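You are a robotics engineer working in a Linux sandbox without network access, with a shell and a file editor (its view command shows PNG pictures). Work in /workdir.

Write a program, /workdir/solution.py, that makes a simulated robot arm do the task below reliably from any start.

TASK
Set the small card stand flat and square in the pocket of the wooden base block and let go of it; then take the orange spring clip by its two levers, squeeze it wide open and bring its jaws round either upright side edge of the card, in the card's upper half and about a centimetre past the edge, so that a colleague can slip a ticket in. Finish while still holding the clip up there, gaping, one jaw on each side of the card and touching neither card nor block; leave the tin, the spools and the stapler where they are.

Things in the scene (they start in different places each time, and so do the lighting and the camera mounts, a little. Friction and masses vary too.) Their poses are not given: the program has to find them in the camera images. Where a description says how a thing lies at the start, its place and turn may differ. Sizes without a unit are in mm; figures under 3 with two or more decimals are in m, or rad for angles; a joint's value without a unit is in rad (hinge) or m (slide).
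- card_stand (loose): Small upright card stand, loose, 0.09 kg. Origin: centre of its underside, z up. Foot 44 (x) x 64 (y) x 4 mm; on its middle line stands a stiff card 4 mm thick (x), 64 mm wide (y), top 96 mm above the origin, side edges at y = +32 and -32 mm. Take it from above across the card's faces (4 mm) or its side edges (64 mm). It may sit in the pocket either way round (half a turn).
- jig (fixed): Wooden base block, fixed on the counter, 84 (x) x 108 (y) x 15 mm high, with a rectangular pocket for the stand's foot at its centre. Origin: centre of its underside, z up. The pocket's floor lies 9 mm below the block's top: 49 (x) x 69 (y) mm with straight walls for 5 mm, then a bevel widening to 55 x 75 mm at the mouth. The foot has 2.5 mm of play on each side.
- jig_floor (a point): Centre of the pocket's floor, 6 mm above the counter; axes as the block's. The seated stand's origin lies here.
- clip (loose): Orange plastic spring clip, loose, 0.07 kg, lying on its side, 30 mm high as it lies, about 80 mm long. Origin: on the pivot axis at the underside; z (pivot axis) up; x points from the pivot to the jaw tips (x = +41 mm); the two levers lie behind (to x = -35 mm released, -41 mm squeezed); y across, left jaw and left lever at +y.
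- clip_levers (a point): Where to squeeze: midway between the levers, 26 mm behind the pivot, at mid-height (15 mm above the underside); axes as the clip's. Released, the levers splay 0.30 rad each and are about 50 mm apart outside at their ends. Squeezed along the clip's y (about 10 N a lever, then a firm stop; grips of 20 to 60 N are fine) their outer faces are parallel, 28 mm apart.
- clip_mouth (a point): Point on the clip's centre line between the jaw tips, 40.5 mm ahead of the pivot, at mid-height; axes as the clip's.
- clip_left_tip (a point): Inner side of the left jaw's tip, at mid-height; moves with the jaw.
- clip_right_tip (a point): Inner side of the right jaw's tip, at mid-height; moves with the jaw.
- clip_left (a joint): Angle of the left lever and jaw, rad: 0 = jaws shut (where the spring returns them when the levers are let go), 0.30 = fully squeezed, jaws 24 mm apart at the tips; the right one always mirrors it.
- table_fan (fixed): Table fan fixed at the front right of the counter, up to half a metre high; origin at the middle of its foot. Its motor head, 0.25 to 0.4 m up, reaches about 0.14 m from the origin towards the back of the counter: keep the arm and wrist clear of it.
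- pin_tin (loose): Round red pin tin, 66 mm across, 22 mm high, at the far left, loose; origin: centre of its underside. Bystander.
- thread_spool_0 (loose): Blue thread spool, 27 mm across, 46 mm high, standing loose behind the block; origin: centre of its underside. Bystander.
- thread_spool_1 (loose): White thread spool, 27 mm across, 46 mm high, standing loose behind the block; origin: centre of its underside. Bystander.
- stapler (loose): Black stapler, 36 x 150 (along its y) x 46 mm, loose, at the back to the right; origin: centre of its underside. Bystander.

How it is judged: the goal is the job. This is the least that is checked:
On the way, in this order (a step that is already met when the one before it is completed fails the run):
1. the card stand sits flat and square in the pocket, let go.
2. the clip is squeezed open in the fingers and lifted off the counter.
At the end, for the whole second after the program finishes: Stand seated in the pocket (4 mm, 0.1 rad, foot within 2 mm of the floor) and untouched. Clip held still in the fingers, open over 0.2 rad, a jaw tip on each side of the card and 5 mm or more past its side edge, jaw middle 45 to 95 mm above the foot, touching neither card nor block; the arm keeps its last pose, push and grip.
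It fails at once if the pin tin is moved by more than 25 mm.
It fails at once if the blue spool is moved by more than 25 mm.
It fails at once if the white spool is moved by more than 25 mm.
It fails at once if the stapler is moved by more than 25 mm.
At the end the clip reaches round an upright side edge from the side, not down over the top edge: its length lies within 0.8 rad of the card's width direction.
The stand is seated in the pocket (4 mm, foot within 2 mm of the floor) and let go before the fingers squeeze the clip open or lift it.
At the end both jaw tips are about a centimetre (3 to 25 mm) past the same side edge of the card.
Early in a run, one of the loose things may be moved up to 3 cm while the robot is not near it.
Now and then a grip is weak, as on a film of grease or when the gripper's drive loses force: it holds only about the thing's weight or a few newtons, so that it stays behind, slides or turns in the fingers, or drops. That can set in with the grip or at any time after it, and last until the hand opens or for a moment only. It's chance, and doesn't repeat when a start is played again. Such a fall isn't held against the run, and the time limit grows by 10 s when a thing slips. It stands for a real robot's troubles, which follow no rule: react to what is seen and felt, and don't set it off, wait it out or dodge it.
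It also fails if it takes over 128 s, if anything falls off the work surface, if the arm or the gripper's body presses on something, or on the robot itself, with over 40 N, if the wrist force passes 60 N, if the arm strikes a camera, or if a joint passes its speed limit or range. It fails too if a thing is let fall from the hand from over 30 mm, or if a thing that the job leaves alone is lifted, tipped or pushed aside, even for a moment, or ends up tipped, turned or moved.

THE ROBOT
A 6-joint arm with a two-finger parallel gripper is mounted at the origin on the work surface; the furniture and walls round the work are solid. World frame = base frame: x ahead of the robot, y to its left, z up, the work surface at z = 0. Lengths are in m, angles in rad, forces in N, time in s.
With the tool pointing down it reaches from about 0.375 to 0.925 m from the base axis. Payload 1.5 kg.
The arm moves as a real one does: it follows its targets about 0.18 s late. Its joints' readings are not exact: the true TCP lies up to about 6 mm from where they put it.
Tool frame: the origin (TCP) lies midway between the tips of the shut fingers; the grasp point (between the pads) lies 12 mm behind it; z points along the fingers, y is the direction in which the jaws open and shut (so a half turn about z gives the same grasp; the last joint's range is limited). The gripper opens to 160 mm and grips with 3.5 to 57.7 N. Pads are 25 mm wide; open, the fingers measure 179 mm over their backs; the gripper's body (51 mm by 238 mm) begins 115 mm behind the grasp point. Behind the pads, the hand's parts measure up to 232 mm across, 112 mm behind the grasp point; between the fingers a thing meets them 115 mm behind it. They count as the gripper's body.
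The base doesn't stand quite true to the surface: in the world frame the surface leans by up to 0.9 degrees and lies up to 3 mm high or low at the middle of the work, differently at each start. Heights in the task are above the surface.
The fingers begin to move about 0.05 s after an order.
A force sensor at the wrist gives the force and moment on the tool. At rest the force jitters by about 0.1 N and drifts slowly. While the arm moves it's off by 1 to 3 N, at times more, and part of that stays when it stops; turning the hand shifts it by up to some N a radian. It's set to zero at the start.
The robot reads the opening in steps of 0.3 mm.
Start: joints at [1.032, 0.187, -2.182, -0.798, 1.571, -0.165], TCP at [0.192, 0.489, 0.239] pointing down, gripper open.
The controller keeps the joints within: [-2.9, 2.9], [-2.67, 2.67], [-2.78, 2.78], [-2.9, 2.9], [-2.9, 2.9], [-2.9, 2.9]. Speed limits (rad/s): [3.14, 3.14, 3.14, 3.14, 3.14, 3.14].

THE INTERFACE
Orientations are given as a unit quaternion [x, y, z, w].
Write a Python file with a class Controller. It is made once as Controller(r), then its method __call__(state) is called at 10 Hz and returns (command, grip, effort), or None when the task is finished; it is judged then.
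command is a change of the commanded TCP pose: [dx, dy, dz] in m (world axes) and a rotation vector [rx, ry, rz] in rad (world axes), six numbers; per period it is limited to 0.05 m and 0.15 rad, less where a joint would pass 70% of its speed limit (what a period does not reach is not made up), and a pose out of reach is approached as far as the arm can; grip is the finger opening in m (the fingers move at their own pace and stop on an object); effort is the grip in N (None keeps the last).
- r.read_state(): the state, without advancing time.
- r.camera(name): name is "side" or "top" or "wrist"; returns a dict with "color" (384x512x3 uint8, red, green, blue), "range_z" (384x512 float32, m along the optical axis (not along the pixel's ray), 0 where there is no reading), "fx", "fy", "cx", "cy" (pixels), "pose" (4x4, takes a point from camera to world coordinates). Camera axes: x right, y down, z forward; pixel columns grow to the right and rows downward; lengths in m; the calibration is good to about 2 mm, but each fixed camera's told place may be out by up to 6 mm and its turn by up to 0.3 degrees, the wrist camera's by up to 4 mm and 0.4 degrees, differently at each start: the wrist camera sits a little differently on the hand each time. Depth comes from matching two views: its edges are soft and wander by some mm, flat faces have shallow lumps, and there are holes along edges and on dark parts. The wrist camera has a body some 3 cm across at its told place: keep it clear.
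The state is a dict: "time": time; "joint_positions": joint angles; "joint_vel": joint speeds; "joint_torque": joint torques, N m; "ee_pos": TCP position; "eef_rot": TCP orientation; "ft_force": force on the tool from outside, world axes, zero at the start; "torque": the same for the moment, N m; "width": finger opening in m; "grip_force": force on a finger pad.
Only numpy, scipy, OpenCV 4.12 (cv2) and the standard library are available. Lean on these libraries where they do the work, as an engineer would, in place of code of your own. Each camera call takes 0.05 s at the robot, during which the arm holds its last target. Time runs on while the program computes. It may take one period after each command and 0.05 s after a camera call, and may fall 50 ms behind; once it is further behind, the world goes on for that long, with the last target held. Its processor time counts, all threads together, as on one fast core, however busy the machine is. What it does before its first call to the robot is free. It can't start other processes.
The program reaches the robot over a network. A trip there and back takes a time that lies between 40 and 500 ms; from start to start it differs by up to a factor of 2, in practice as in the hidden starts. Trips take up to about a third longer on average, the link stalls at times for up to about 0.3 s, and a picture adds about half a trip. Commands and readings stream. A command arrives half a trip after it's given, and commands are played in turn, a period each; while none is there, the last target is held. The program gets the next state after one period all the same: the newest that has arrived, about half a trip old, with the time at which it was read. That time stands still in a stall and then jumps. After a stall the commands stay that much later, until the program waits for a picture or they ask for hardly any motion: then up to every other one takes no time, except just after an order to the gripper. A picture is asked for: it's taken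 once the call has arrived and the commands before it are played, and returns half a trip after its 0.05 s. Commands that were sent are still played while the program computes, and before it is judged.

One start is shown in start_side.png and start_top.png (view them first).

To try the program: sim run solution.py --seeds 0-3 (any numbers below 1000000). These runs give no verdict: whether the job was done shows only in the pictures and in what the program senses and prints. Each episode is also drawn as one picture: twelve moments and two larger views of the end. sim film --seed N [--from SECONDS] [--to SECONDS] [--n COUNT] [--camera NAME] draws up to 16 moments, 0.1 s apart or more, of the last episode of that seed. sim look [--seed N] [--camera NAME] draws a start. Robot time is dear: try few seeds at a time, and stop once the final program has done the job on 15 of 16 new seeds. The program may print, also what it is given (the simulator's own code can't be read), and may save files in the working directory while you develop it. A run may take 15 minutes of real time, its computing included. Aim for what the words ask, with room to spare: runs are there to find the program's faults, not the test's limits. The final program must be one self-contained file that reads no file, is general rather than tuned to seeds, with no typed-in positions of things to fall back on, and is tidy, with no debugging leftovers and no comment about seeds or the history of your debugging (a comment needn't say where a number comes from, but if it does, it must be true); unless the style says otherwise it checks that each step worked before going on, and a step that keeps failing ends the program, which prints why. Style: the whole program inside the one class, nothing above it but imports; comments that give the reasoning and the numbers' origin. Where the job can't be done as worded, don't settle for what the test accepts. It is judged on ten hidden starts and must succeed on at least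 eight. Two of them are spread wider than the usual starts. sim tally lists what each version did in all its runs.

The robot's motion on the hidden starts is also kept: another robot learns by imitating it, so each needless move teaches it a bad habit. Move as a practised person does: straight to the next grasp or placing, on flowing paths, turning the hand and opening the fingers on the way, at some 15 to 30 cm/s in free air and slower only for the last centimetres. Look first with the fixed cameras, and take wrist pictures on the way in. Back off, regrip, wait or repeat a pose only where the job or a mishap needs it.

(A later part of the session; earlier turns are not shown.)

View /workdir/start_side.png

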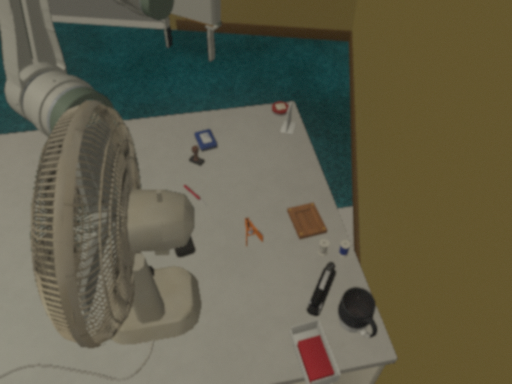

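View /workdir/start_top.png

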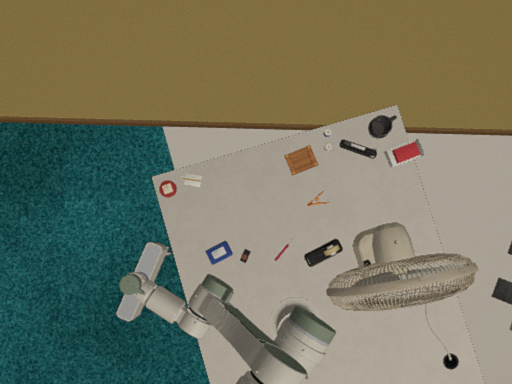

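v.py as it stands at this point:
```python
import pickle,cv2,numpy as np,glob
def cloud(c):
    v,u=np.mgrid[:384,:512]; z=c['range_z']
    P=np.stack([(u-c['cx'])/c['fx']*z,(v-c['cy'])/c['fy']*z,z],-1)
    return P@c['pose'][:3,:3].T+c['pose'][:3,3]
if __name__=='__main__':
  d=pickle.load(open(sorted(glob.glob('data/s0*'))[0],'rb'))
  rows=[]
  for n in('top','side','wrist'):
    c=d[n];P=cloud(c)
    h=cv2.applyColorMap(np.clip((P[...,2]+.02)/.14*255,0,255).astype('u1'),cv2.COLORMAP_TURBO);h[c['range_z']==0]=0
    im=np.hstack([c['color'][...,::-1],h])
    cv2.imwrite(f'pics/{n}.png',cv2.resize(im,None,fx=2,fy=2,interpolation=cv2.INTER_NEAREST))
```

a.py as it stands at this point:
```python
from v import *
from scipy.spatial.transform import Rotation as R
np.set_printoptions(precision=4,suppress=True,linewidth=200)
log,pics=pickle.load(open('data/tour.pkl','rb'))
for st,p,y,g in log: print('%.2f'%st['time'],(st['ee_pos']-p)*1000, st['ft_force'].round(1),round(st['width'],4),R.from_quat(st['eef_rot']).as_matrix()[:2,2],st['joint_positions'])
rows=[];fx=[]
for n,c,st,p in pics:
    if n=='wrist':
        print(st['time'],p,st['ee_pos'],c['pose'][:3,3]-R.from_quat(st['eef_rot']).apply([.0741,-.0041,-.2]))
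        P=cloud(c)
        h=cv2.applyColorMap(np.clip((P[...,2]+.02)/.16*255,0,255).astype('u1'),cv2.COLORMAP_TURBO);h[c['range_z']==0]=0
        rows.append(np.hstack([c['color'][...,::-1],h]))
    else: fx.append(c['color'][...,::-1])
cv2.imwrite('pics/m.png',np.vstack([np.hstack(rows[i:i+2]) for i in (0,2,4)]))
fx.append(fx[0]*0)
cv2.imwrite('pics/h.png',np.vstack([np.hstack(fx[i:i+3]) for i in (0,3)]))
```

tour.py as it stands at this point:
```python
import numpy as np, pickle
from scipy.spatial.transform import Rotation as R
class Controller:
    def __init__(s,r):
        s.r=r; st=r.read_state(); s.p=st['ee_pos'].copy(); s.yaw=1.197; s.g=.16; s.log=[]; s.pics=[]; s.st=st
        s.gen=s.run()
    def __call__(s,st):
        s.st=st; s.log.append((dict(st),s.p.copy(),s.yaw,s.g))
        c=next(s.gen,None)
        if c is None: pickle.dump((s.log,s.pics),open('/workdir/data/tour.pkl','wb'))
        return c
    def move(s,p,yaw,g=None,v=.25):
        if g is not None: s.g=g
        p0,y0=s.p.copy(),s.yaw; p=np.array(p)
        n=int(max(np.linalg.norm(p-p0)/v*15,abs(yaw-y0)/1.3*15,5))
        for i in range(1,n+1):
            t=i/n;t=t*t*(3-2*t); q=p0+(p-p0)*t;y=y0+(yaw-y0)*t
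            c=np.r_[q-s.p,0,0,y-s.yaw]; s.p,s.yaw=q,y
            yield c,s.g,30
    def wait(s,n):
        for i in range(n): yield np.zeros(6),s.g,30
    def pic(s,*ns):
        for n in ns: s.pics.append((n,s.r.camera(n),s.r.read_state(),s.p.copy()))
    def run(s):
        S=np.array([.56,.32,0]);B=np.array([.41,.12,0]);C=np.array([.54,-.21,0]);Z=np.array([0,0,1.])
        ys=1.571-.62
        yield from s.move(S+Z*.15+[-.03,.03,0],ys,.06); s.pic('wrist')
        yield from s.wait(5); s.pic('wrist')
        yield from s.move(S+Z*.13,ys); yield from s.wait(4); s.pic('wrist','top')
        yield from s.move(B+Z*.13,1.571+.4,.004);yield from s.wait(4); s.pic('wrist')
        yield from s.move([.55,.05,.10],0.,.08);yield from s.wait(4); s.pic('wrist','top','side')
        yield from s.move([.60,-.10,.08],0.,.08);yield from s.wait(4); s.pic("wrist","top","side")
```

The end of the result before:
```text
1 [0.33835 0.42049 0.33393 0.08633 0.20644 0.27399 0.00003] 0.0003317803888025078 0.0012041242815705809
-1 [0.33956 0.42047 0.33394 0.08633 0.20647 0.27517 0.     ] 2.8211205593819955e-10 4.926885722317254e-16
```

```bash
cd /workdir; cat > a.py <<'E'
from v import *
from scipy.spatial.transform import Rotation as R
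log,pics=pickle.load(open('data/tour.pkl','rb'))
h,l1,l2,off,d5,d6=0.33956,0.42047,0.33394,0.08633,0.20647,0.27517
def plot(pts,cols,ax,org,marks):
    im=np.full((800,900,3),255,'u1');f=lambda p:(((p[...,ax[0]]-org[0])*1000).astype(int),(799-(p[...,ax[1]]-org[1])*1000).astype(int))
    for k in range(0,900,50):
        c=(200,200,200) if k%100 else (120,120,120)
        cv2.line(im,(k,0),(k,800),c);cv2.line(im,(0,799-k),(900,799-k),c)
        if k%100==0: cv2.putText(im,'%.1f'%(org[0]+k/1000),(k,795),0,.5,0);cv2.putText(im,'%.1f'%(org[1]+k/1000),(0,797-k),0,.5,0)
    for p,c in zip(pts,cols):
        x,y=f(p)
        for a,b in zip(x,y): cv2.circle(im,(int(a),int(b)),1,c,-1)
    for m in marks:
        x,y=f(m);cv2.circle(im,(int(x),int(y)),5,(0,0,0),-1)
    return im
out=[]
for idx in ((6,7),):
    pts=[]
    for i in idx:
        n,c,st,p=pics[i];q=st['joint_positions'];print(n)
        P=cloud(c)[c['range_z']>0];P=P[(P[:,2]>.07)&(P[:,0]<.8)&(abs(P[:,1])<.6)]
        P=P[P[:,1]>-.08]
        pts.append(R.from_rotvec([0,0,-q[0]]).apply(P))
    u=lambda t:np.array([np.sin(t),0,np.cos(t)])
    s=np.array([0,0,h]);e=s+l1*u(q[1]);w=e+l2*u(q[1]-q[2]);w2=w+[0,off,0]+d5*u(q[1]-q[2]+q[3])
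    M=[s,e,w,w2,w2-[0,0,d6]]
    out.append(np.hstack([plot(pts,[(255,0,0),(0,0,255)],(0,1),(-.2,-.4),M),plot(pts,[(255,0,0),(0,0,255)],(0,2),(-.2,0.05),M)]))
d=pickle.load(open(sorted(glob.glob('data/s0*'))[0],'rb'));pts=[]
for n in('top','side'):
    c=d[n];P=cloud(c)[c['range_z']>0];P=P[(P[:,2]>.07)&(P[:,0]<.8)&(P[:,1]<-.05)&(P[:,0]>0.05)];pts.append(P)
out.append(np.hstack([plot(pts,[(255,0,0),(0,0,255)],(0,1),(-.2,-.7),[]),plot(pts,[(255,0,0),(0,0,255)],(0,2),(-.2,0),[])]))
cv2.imwrite('pics/m.png',np.vstack(out))
E
python3 a.py
```

View /workdir/pics/m.png

```text
top
side
```

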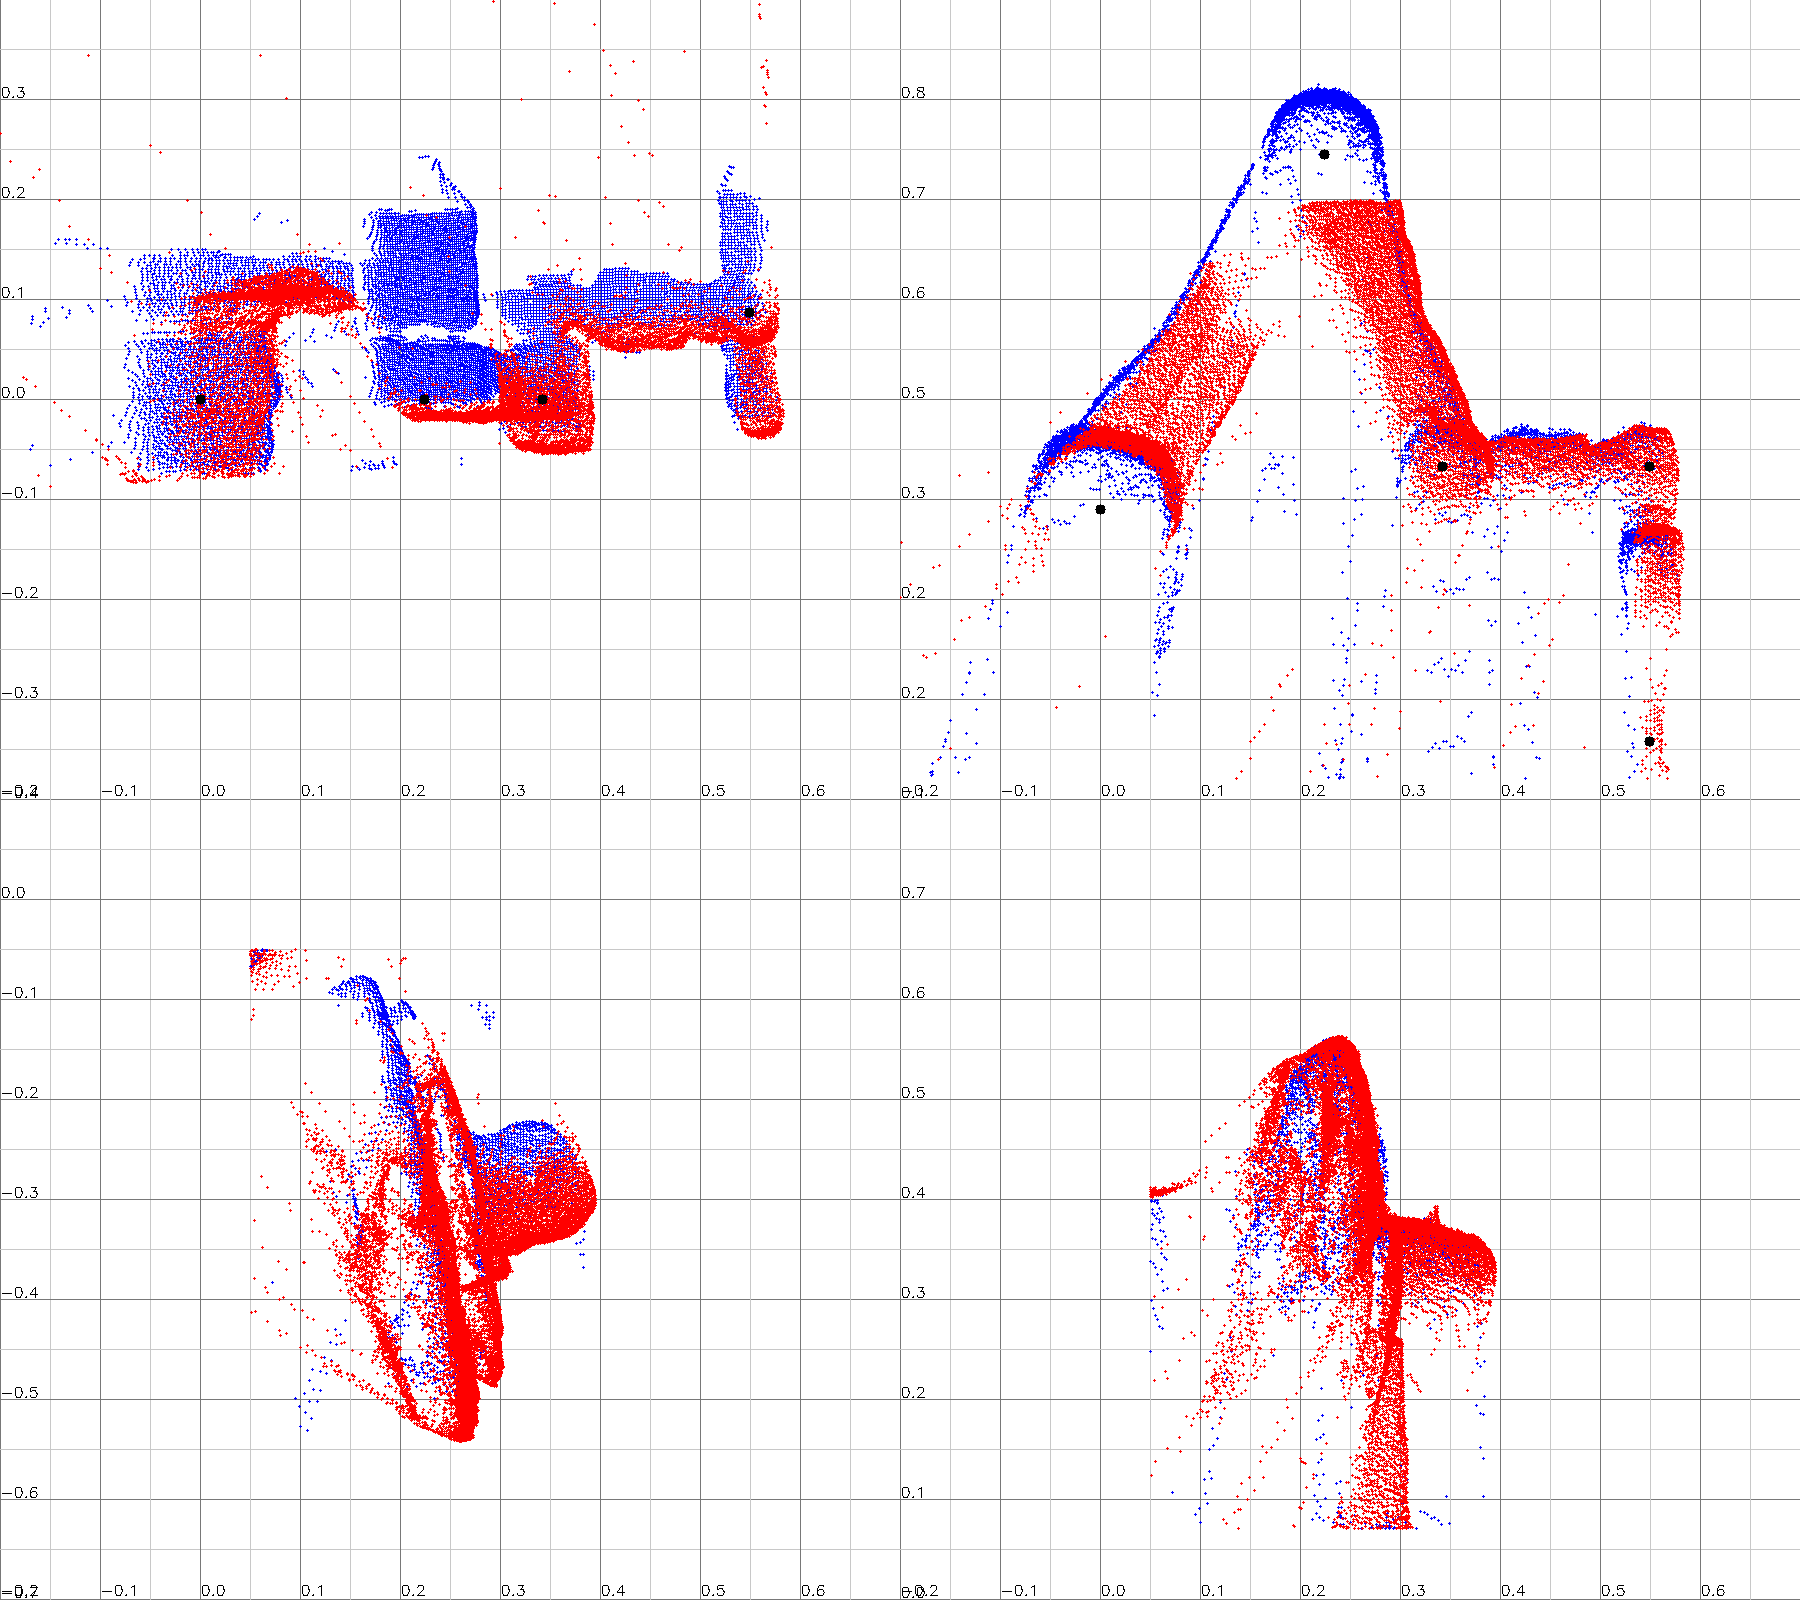

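```bash
cd /workdir; for i in 1 2 3 4 5 6 7 8; do cp pics/look_$i.png looks/top_$((i-1)).png; done; cat > b.py <<'E'
from v import *
from scipy.spatial.transform import Rotation as R
from scipy.spatial import cKDTree
d=pickle.load(open(sorted(glob.glob('data/s0*'))[0],'rb'));c=d['top']
def at(u,v,z):
    r=c['pose'][:3,:3]@[(u-c['cx'])/c['fx'],(v-c['cy'])/c['fy'],1];o=c['pose'][:3,3]
    return o+r*(z-o[2])/r[2]
def blobs(m):
    n,l,s,ce=cv2.connectedComponentsWithStats(m.astype('u1'));return [(s[i,4],ce[i],np.argwhere(l==i)[:,::-1]) for i in range(1,n)]
def marks(im):
    h=cv2.cvtColor(im,cv2.COLOR_BGR2HSV).astype(int)
    b=max(blobs((abs(h[...,0]-112)<8)&(h[...,1]>110)),key=lambda b:b[0])[1]
    m=((h[...,0]>170)|(h[...,0]<3))&(h[...,1]>110);m[:,:370]=0
    r=max(blobs(m),key=lambda b:b[0])[1]
    return complex(*b),complex(*r),h
b0,r0,_=marks(cv2.imread('looks/top_1.png'))
for s in range(32):
    im=cv2.imread(f'looks/top_{s}.png');b,r,h=marks(im)
    f=lambda p:(lambda z:at(z.real,z.imag,.02)[:2])((complex(*p)-b)/(r-b)*(r0-b0)+b0)
    m=(abs(h[...,0]-14)<7)&(h[...,1]>90)&(h[...,2]>115)
    m=cv2.dilate(m.astype('u1'),np.ones((2,2)))
    o=[]
    for a,ce,p in blobs(m):
        w=f(ce)
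        if a>35 and .33<w[0]<.8 and abs(w[1])<.6 and w[0]<.76-.3*w[1]: o.append((int(a),w.round(3).tolist()))
    print(s,sorted(o)[::-1])
E
python3 b.py
cat > c.py <<'E'
from v import *
from scipy.spatial.transform import Rotation as R
from scipy.spatial import cKDTree
np.set_printoptions(linewidth=200)
d=pickle.load(open(sorted(glob.glob('data/s0*'))[0],'rb'));pts=[]
for n in('top','side'):
    c=d[n];P=cloud(c)[c['range_z']>0];P=P[(P[:,2]>.15)&(P[:,0]<.8)&(P[:,1]<-.07)&(P[:,0]>0.12)];pts.append(P)
P=np.vstack(pts);T=cKDTree(P);P=P[T.query(P,8)[0][:,-1]<.012];T=cKDTree(P)
h,l1,l2,off,d5,d6=0.33956,0.42047,0.33394,0.08633,0.20647,0.27517
def clear(p,z):
    w2=p-d6*z;q1=np.arctan2(w2[1],w2[0])-np.arcsin(off/np.hypot(*w2[:2]))
    rad=np.array([np.cos(q1),np.sin(q1),0]);lat=np.array([-np.sin(q1),np.cos(q1),0])
    a=np.cross(z,lat);a/=np.linalg.norm(a)
    w1=w2-d5*a-off*lat;s=np.array([0,0,h]);v=w1-s;D=np.linalg.norm(v)
    if D>l1+l2: return -1
    t=np.arctan2(v@rad,v[2])-np.arccos((l1*l1+D*D-l2*l2)/(2*l1*D));e=s+l1*(rad*np.sin(t)+[0,0,np.cos(t)])
    S=[(e+(w1-e)*k+.02*lat,.055-.01*k) for k in np.linspace(0,1,10)]+[(w1+lat*k,.052) for k in(-.02,.02,.08)]+[(w2-a*d5*k,.04) for k in np.linspace(0,1,6)]+[(w2+z*k,.04) for k in(.05,.1)]
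    return (T.query([c for c,r in S])[0]-[r for c,r in S]).min()
for p in([.534,-.218],[.6,-.25],[.5,-.15],[.444,-.267],[.45,-.1],[.42,-.2],[.4,0]):
  for z0 in(.01,.08):
    print(p,z0)
    for tilt in(0,15,30,45,60):
        t=np.radians(tilt)
        print(tilt,np.array([clear(np.r_[p,z0],-np.array([np.sin(t)*np.cos(a),np.sin(t)*np.sin(a),np.cos(t)]))*1000 for a in np.radians(np.arange(-90,181,22.5))]).astype(int))
E
python3 c.py
```

```text
0 [(659, [0.489, 0.04]), (137, [0.638, -0.018])]
1 [(652, [0.409, 0.121]), (123, [0.532, -0.218]), (68, [0.75, 0.009]), (42, [0.748, -0.458])]
2 [(635, [0.501, 0.068]), (234, [0.747, -0.558]), (118, [0.535, -0.134])]
3 [(625, [0.567, 0.102]), (127, [0.552, -0.104])]
4 [(653, [0.499, 0.106]), (128, [0.622, -0.194]), (43, [0.751, -0.007])]
5 [(603, [0.587, 0.091]), (105, [0.525, 0.323])]
6 [(606, [0.52, 0.072]), (102, [0.513, 0.292])]
7 [(649, [0.43, 0.119]), (112, [0.457, -0.033])]
8 [(639, [0.498, 0.167]), (122, [0.366, 0.437]), (120, [0.742, -0.497])]
9 [(633, [0.478, 0.039]), (114, [0.353, 0.429]), (42, [0.742, 0.057]), (38, [0.741, -0.535])]
10 [(624, [0.468, 0.051]), (132, [0.474, -0.206]), (66, [0.746, -0.439])]
11 [(656, [0.533, 0.011]), (110, [0.465, 0.213]), (44, [0.743, -0.532])]
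12 [(631, [0.501, 0.113]), (115, [0.514, -0.173]), (81, [0.747, 0.022]), (53, [0.745, -0.539])]
13 [(628, [0.58, 0.098]), (120, [0.439, -0.232]), (50, [0.749, 0.001]), (39, [0.749, -0.518])]
14 [(658, [0.468, -0.003]), (209, [0.742, -0.551]), (120, [0.418, 0.413])]
15 [(632, [0.474, 0.034]), (202, [0.742, -0.544]), (111, [0.462, 0.347])]
16 [(621, [0.551, 0.047]), (119, [0.619, -0.109])]
17 [(619, [0.497, -0.019]), (110, [0.517, 0.224])]
18 [(644, [0.565, 0.008]), (135, [0.581, 0.179])]
19 [(633, [0.496, 0.023]), (124, [0.473, 0.439]), (65, [0.744, -0.471])]
20 [(629, [0.426, 0.14]), (132, [0.527, 0.259])]
21 [(628, [0.539, 0.088]), (117, [0.536, 0.33]), (62, [0.748, -0.54])]
22 [(618, [0.521, 0.099]), (126, [0.576, 0.347])]
23 [(639, [0.537, 0.163]), (135, [0.45, -0.209]), (37, [0.747, -0.009])]
24 [(617, [0.438, -0.007]), (256, [0.751, -0.576]), (111, [0.453, -0.198])]
25 [(606, [0.596, -0.065]), (120, [0.422, -0.185])]
26 [(633, [0.466, -0.029]), (120, [0.426, 0.319])]
27 [(621, [0.434, 0.06]), (115, [0.572, -0.231])]
28 [(650, [0.583, 0.021]), (127, [0.533, -0.166])]
29 [(642, [0.467, -0.027]), (190, [0.749, -0.57]), (121, [0.42, -0.159])]
30 [(632, [0.531, 0.118]), (109, [0.392, 0.228])]
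31 [(575, [0.52, 0.032]), (115, [0.567, -0.177])]
[0.534, -0.218] 0.01
0 [-17 -17 -17 -17 -17 -17 -17 -17 -17 -17 -17 -17 -17]
15 [-39 -47 -40 -45 -34 -19  -2  19  27  25  11  -2 -17]
30 [-41 -50 -21  10  29  33  36  57  69  56  30  -5 -36]
45 [-48   3  33  56  80 104  87  97 101  88  30 -49 -47]
60 [-29  -4  26  52  85 111 134 134 133 121  61  14 -24]
[0.534, -0.218] 0.08
0 [-21 -21 -21 -21 -21 -21 -21 -21 -21 -21 -21 -21 -21]
15 [-41 -32 -16  -7  -3  -4  -1   4   8 -12 -25 -38 -43]
30 [-42  -1  23  43  53  53  42  39  39  35  11 -15 -47]
45 [-14  18  42  63  89 111  93  76  80  68  40 -27 -48]
60 [-18  -1  23  53  83 112 136 111 114 119  46 -43 -31]
[0.6, -0.25] 0.01
0 [-22 -22 -22 -22 -22 -22 -22 -22 -22 -22 -22 -22 -22]
15 [-36 -45 -20  -2   7  10   6  12  22  24  15   1 -12]
30 [-41   9  41  58  74  79  62  60  71  54  24  -6 -25]
45 [ -8  14  29  54  76  98 115 107 106  79  29 -35 -50]
60 [  -22   -12 -1000 -1000 -1000   113   127   140   133   105    45   -20    -8]
[0.6, -0.25] 0.08
0 [-41 -41 -41 -41 -41 -41 -41 -41 -41 -41 -41 -41 -41]
15 [-38 -14   6  19  24  22  12  -1 -14 -17 -18 -28 -38]
30 [ -7  33  50  66  84  90  69  40  37  50  34   4 -23]
45 [  1  13  35  54  77 101 119  84  95  84  38 -15 -38]
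60 [  -20     0 -1000 -1000 -1000   108   128   126   134   106    41   -46   -52]
[0.5, -0.15] 0.01
0 [-9 -9 -9 -9 -9 -9 -9 -9 -9 -9 -9 -9 -9]
15 [-32 -25 -27 -16   0  19  37  33  29  24  10   0 -11]
30 [-42 -42 -36   3  31  47  65  76  62  54  43  13 -19]
45 [-46 -48   9  62  96 108 110 119 102 105  86   5 -16]
60 [-45  -3  41  68 101 132 157 160 136 160 131  60 -22]
[0.5, -0.15] 0.08
0 [-17 -17 -17 -17 -17 -17 -17 -17 -17 -17 -17 -17 -17]
15 [-37 -11   0   9  21  33  33  17   4 -17 -29 -35 -34]
30 [-42 -22   9  36  58  67  73  62  24  19  12 -15 -40]
45 [-46   1  43  85 109 125 118 110  61  75  61   0 -52]
60 [-25  17  44  71 103 135 157 150 101 131 115  12  -3]
[0.444, -0.267] 0.01
0 [-48 -48 -48 -48 -48 -48 -48 -48 -48 -48 -48 -48 -48]
15 [-48 -46 -49 -45 -44 -22 -29 -17 -23 -33 -47 -45 -45]
30 [-49 -46 -49 -47 -46 -41   3  20  14  -2 -43 -52 -50]
45 [-48 -26   0   7   5   3  22  57  58   8 -23 -23 -15]
60 [-52 -34  -3  25  57  73  58  87  92  62  22   1  22]
[0.444, -0.267] 0.08
0 [-46 -46 -46 -46 -46 -46 -46 -46 -46 -46 -46 -46 -46]
15 [-45 -42 -50 -38 -32 -34 -42 -35 -35 -34 -45 -48 -46]
30 [-48 -36 -11 -13  -7 -14   1 -17 -11 -22 -43 -45 -52]
45 [-48 -17  10  38  33  23  16  24  26  25 -52 -40 -48]
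60 [-48 -26  -4  30  64  79  51  61  74  43 -10 -22   2]
[0.45, -0.1] 0.01
0 [-22 -22 -22 -22 -22 -22 -22 -22 -22 -22 -22 -22 -22]
15 [-21 -36 -16   3  17  24  13   2   7  10   8  -8 -24]
30 [-41 -29 -31   0  35  65  78  47  49  61  55  28 -40]
45 [-46 -49 -26  34  78 106 126  97  91 116 122  72   4]
60 [-45 -45  25  81 115 149 170 157 126 174 177 120  28]
[0.45, -0.1] 0.08
0 [-24 -24 -24 -24 -24 -24 -24 -24 -24 -24 -24 -24 -24]
15 [-41 -43 -20   0  12  15  13   0 -20 -26 -22 -22 -23]
30 [-42 -23  10  35  59  82  73  45  14  20  24  -4 -28]
45 [-43 -31  14  61 100 123 135  96  52  78  83  42   4]
60 [-50 -12  43  90 119 149 168 155  87 142 146  82  -4]
[0.42, -0.2] 0.01
0 [-38 -38 -38 -38 -38 -38 -38 -38 -38 -38 -38 -38 -38]
15 [-46 -47 -42 -44 -34 -35 -13 -16 -22 -27 -32 -43 -46]
30 [-44 -43 -48 -49 -33   3  16  13  14  19 -31 -34 -49]
45 [-47 -50 -43 -24   5  23  55  47  61  72  30 -23  -6]
60 [-50 -22   3  38  73  82  88  84 108 133  94  18  51]
[0.42, -0.2] 0.08
0 [-31 -31 -31 -31 -31 -31 -31 -31 -31 -31 -31 -31 -31]
15 [-45 -51 -41 -45 -39 -40 -42 -26 -43 -37 -27 -38 -47]
30 [-43 -46 -17  -3   5  22   6 -20 -24 -15 -23 -47 -45]
45 [-48 -20  10  18  34  43  59  16  27  41  -7  -5 -11]
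60 [-48 -16  17  53  85  94  88  59  76 111  50  -2  42]
[0.4, 0] 0.01
0 [3 3 3 3 3 3 3 3 3 3 3 3 3]
15 [-29 -41 -27  -6   9  17  21  27  36  43  56  45  26]
30 [-42 -26   6  48  78  92  85  71  71  85 113 106  87]
45 [-37 -24   0  54 111 157 162 131 109 126 174 167 104]
60 [-47 -34   4  88 150 179 202 202 151 163 235 210 135]
[0.4, 0] 0.08
0 [-31 -31 -31 -31 -31 -31 -31 -31 -31 -31 -31 -31 -31]
15 [-43 -27  -3  16  28  31  27  15   5   9  16  20   9]
30 [-31 -31   6  51  83  99  99  72  45  52  75  75  52]
45 [-36 -25  30  78 129 157 165 136  87  93 129 132  72]
60 [-48 -34  25 104 152 179 199 200 136 123 197 175  97]
```

```bash
cd /workdir; python3 - <<'E'
s=open('tour.py').read()
s=s[:s.index('    def run(s)')].replace('tour.pkl','tour2.pkl').replace("s.p=st['ee_pos'].copy()","s.p=np.array([.192,.489,.239])").replace('import numpy','import cv2\nfrom v import cloud\nimport numpy').replace('from v import cloud\n','')
s+='''    def run(s):
        s.pic('top','side')
        yield from s.move([.49,.28,.09],.3,.10); yield from s.wait(2); s.pic('wrist')
        c=s.pics[-1][1]; h=cv2.cvtColor(c['color'],cv2.COLOR_RGB2HSV).astype(int)
        v,u=np.mgrid[:384,:512]; z=c['range_z']
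        P=np.stack([(u-c['cx'])/c['fx']*z,(v-c['cy'])/c['fy']*z,z],-1)@c['pose'][:3,:3].T+c['pose'][:3,3]
        z0=np.median(P[(z>.2)&(P[...,2]>-.02)][:,2])
        Q=P[(abs(h[...,0]-12)<8)&(h[...,1]>150)&(z>0)&(P[...,2]>z0+.012)&(np.hypot(P[...,0]-.513,P[...,1]-.292)<.08)][:,:2]
        m=Q.mean(0);best=[]
        for a in np.arange(0,6.28,.02):
            L=(Q-m)@np.array([[np.cos(a),-np.sin(a)],[np.sin(a),np.cos(a)]])
            best.append((np.mean(np.minimum(abs(abs(L[:,1])-(.012-.3*L[:,0])),.005)),a))
        a=min(best)[1]; a=(a+np.pi)%(2*np.pi)-np.pi; print(m,a,z0)
        g=m-.026*np.array([np.cos(a),np.sin(a)])
        yield from s.move([*(m-.06*np.array([np.cos(a),np.sin(a)])),.05],a,.07); yield from s.wait(2); s.pic('wrist')
        yield from s.move([*g,.05],a,.07)
        yield from s.move([*g,z0+.009],a,.07,.1); yield from s.wait(2); s.pic('wrist')
        s.g=.0; yield from s.wait(10)
        yield from s.move([*g,.07],a,None,.1); yield from s.wait(2); s.pic('wrist')
'''
open('tour.py','w').write(s)
E
sim run tour.py --seeds 6
cat > a.py <<'E'
from v import *
np.set_printoptions(precision=4,suppress=True,linewidth=200)
log,pics=pickle.load(open('data/tour2.pkl','rb'))
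for st,p,y,g in log[-45:]: print('%.2f'%st['time'],(st['ee_pos']-p)*1000, st['ft_force'].round(1),st['torque'].round(3),round(st['width'],4),g,st['grip_force'])
rows=[]
for n,c,st,p in pics:
    if n=='wrist':
        P=cloud(c)
        h=cv2.applyColorMap(np.clip((P[...,2]+.02)/.12*255,0,255).astype('u1'),cv2.COLORMAP_TURBO);h[c['range_z']==0]=0
        rows.append(cv2.resize(np.vstack([c['color'][60:330,170:370,::-1],h[60:330,170:370]]),None,fx=2.5,fy=2.5,interpolation=cv2.INTER_CUBIC))
cv2.imwrite('pics/m.png',np.hstack(rows))
E
python3 a.py
```

View /workdir/pics/m.png

```text
seed 6: ran (10.57 s)
  peaks (forces smoothed over 0.04 s; joint_speed as a share of its limit): {'wrist_N': 1.52, 'joint_speed': 0.16}
  printed:
    [0.52285719 0.28042269] 0.41999999999999993 0.010285489925501518
seed 6 drawn, picture: /workdir/pics/film_4_6.png
1 run
2.73 [-72.0763  49.8146  34.611 ] [ 1.5  0.6 -1.6] [-0.026 -0.021  0.02 ] 0.0999 0.1 0.0
2.83 [-64.3703  44.3102  30.6428] [ 0.8 -1.2  1.4] [-0.027 -0.024  0.011] 0.0999 0.1 0.0
2.93 [-55.342   37.838   25.9981] [-0.2 -0.7 -1.1] [-0.043 -0.014  0.011] 0.0999 0.1 0.0
3.03 [-44.9899  30.3722  20.5981] [-0.9 -0.3 -0.6] [-0.029 -0.018 -0.007] 0.0999 0.1 0.0
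3.13 [-33.1977  22.1798  14.8514] [-0.1  1.   0.9] [-0.046 -0.021  0.001] 0.0999 0.1 0.0
3.23 [-21.7356  14.3995   9.5228] [0.9 0.3 0.6] [-0.024 -0.045  0.011] 0.0999 0.1 0.0
3.33 [-13.2664   8.7031   5.6388] [ 0.7 -0.   0.8] [-0.036 -0.019  0.02 ] 0.0999 0.1 0.0
3.92 [1.8054 2.5794 3.907 ] [-0.  -0.4 -0.3] [-0.029  0.006 -0.004] 0.0999 0.07 0.0
4.03 [ 7.3246  8.3939 13.759 ] [ 0.1 -0.5 -0.1] [-0.015  0.022  0.004] 0.0999 0.07 0.0
4.12 [13.8423 15.4293 25.5065] [-0.  -0.5 -0.6] [-0.02  -0.001  0.015] 0.0999 0.07 0.0
4.23 [19.5509 21.4238 35.4736] [ 0.1 -0.3 -0.1] [-0.029  0.034  0.004] 0.0944 0.07 0.0
4.33 [22.3829 23.1394 38.5892] [0.9 0.4 1.7] [ 0.006 -0.023  0.009] 0.0768 0.07 0.0
4.43 [18.2022 18.9004 31.3478] [0.3 0.7 0.9] [-0.027 -0.015  0.027] 0.0708 0.07 0.0
4.53 [12.6572 13.0959 21.5264] [-0.5 -1.   0.7] [-0.029  0.     0.001] 0.07 0.07 0.0
5.12 [-2.8428 -1.3055  0.2765] [ 0.3 -0.5 -0.2] [-0.019  0.013 -0.002] 0.07 0.07 0.0
5.22 [-10.863   -4.8696  -0.0243] [-0.2 -0.4 -0.1] [-0.033  0.012  0.004] 0.07 0.07 0.0
5.32 [-20.1958  -9.0056  -0.1991] [ 0.2 -0.3 -0.1] [-0.014  0.028 -0.005] 0.07 0.07 0.0
5.42 [-27.9528 -12.5686  -0.3505] [-0.1 -0.3  0.4] [-0.025  0.006  0.005] 0.07 0.07 0.0
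5.52 [-30.3478 -13.601   -0.7416] [-0.6 -0.4  0.7] [-0.05   0.074 -0.013] 0.07 0.07 0.0
5.62 [-24.368  -11.578    2.4441] [ 0.  -0.5  0.6] [-0.037  0.032  0.01 ] 0.07 0.07 0.0
5.72 [-16.2955  -8.3877  10.2426] [0.  0.3 0.6] [-0.023  0.013  0.019] 0.07 0.07 0.0
5.83 [-8.2576 -4.5962 19.4629] [-0.2 -0.3 -0.1] [-0.014 -0.038  0.004] 0.07 0.07 0.0
5.92 [-2.7635 -1.8674 27.1343] [0.4 0.2 0.5] [-0.017 -0.039  0.019] 0.07 0.07 0.0
6.03 [-0.6866 -0.6552 28.8784] [ 0.3 -0.6  0.6] [ 0.003 -0.025 -0.009] 0.07 0.07 0.0
6.12 [-0.8553 -0.4896 23.5004] [-0.2 -0.5  0.5] [-0.044  0.003  0.008] 0.07 0.07 0.0
6.22 [-0.8721 -0.4632 15.5337] [-0.3 -0.3  1. ] [-0.017 -0.004  0.005] 0.07 0.07 0.0
6.83 [ 0.1033 -0.1424  0.1   ] [ 0.1 -0.2 -0.1] [-0.018  0.015 -0.006] 0.07 0.0 0.0
6.92 [-0.0755 -0.1576 -0.1178] [ 0.1 -0.3  0.2] [-0.026  0.011  0.011] 0.07 0.0 0.0
7.02 [-0.1801 -0.1634 -0.2756] [-0.2 -0.2  0. ] [-0.024  0.011  0.003] 0.07 0.0 0.0
7.12 [-0.2301 -0.1519 -0.3745] [ 0.1 -0.3  0. ] [-0.017  0.004  0.018] 0.0645 0.0 0.0
7.22 [-0.3144 -0.1387 -0.4564] [-0.2 -0.3  0.2] [-0.032  0.078  0.004] 0.0479 0.0 4.977365811355412
7.33 [-0.1921 -0.1125 -0.3699] [-2.  -0.2  3.5] [-0.132  0.312 -0.015] 0.0269 0.0 31.288123726844788
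7.42 [-0.1098 -0.124  -0.3014] [ 0.1 -0.1  0.9] [-0.03   0.003  0.016] 0.0269 0.0 29.886379837989807
7.52 [-0.1034 -0.1273 -0.3191] [ 0.3 -0.4  0.5] [-0.03  -0.022  0.01 ] 0.0269 0.0 29.884958267211914
7.62 [-0.1628 -0.0795 -0.341 ] [ 0.2 -0.3  0.7] [-0.037 -0.012  0.01 ] 0.0269 0.0 29.885710179805756
7.72 [-0.0696 -0.1532 -0.313 ] [-0.  -0.3  1. ] [-0.045  0.02   0.007] 0.0269 0.0 29.888517558574677
7.81 [-0.1372 -0.1028 -3.1367] [-0.  -0.4  1.2] [-0.041  0.034 -0.005] 0.0269 0.0 29.889151453971863
7.92 [ -0.0805  -0.1069 -10.3787] [ 0.2 -0.5  1.1] [-0.054  0.042  0.001] 0.0269 0.0 29.889898896217346
8.03 [ -0.1114  -0.1179 -20.3037] [-0.3 -0.5  1.6] [-0.042  0.049  0.013] 0.0269 0.0 29.88987922668457
8.12 [ -0.1754  -0.1001 -31.1123] [-0.1 -0.6  1.4] [-0.059  0.049  0.011] 0.0269 0.0 29.89013582468033
8.22 [ -0.7015  -0.3885 -40.6362] [ 0.3 -0.2 -1.4] [-0.044  0.025  0.01 ] 0.0269 0.0 29.879229068756104
8.32 [ -1.1185  -0.4819 -43.5384] [-0.1 -0.4 -0.8] [-0.029  0.048 -0.008] 0.0269 0.0 29.879212975502014
8.42 [ -0.6274  -0.2943 -38.4821] [ 0.1  0.4 -0.9] [-0.02   0.016  0.004] 0.0269 0.0 29.87922638654709
8.53 [ -0.0738  -0.0718 -27.0925] [-0.3  0.  -0.3] [-0.024  0.038  0.01 ] 0.0269 0.0 29.87930417060852
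8.61 [  0.2081   0.0421 -18.2035] [-0.3 -0.4 -0.9] [-0.017  0.016  0.004] 0.0269 0.0 29.87933725118637
```

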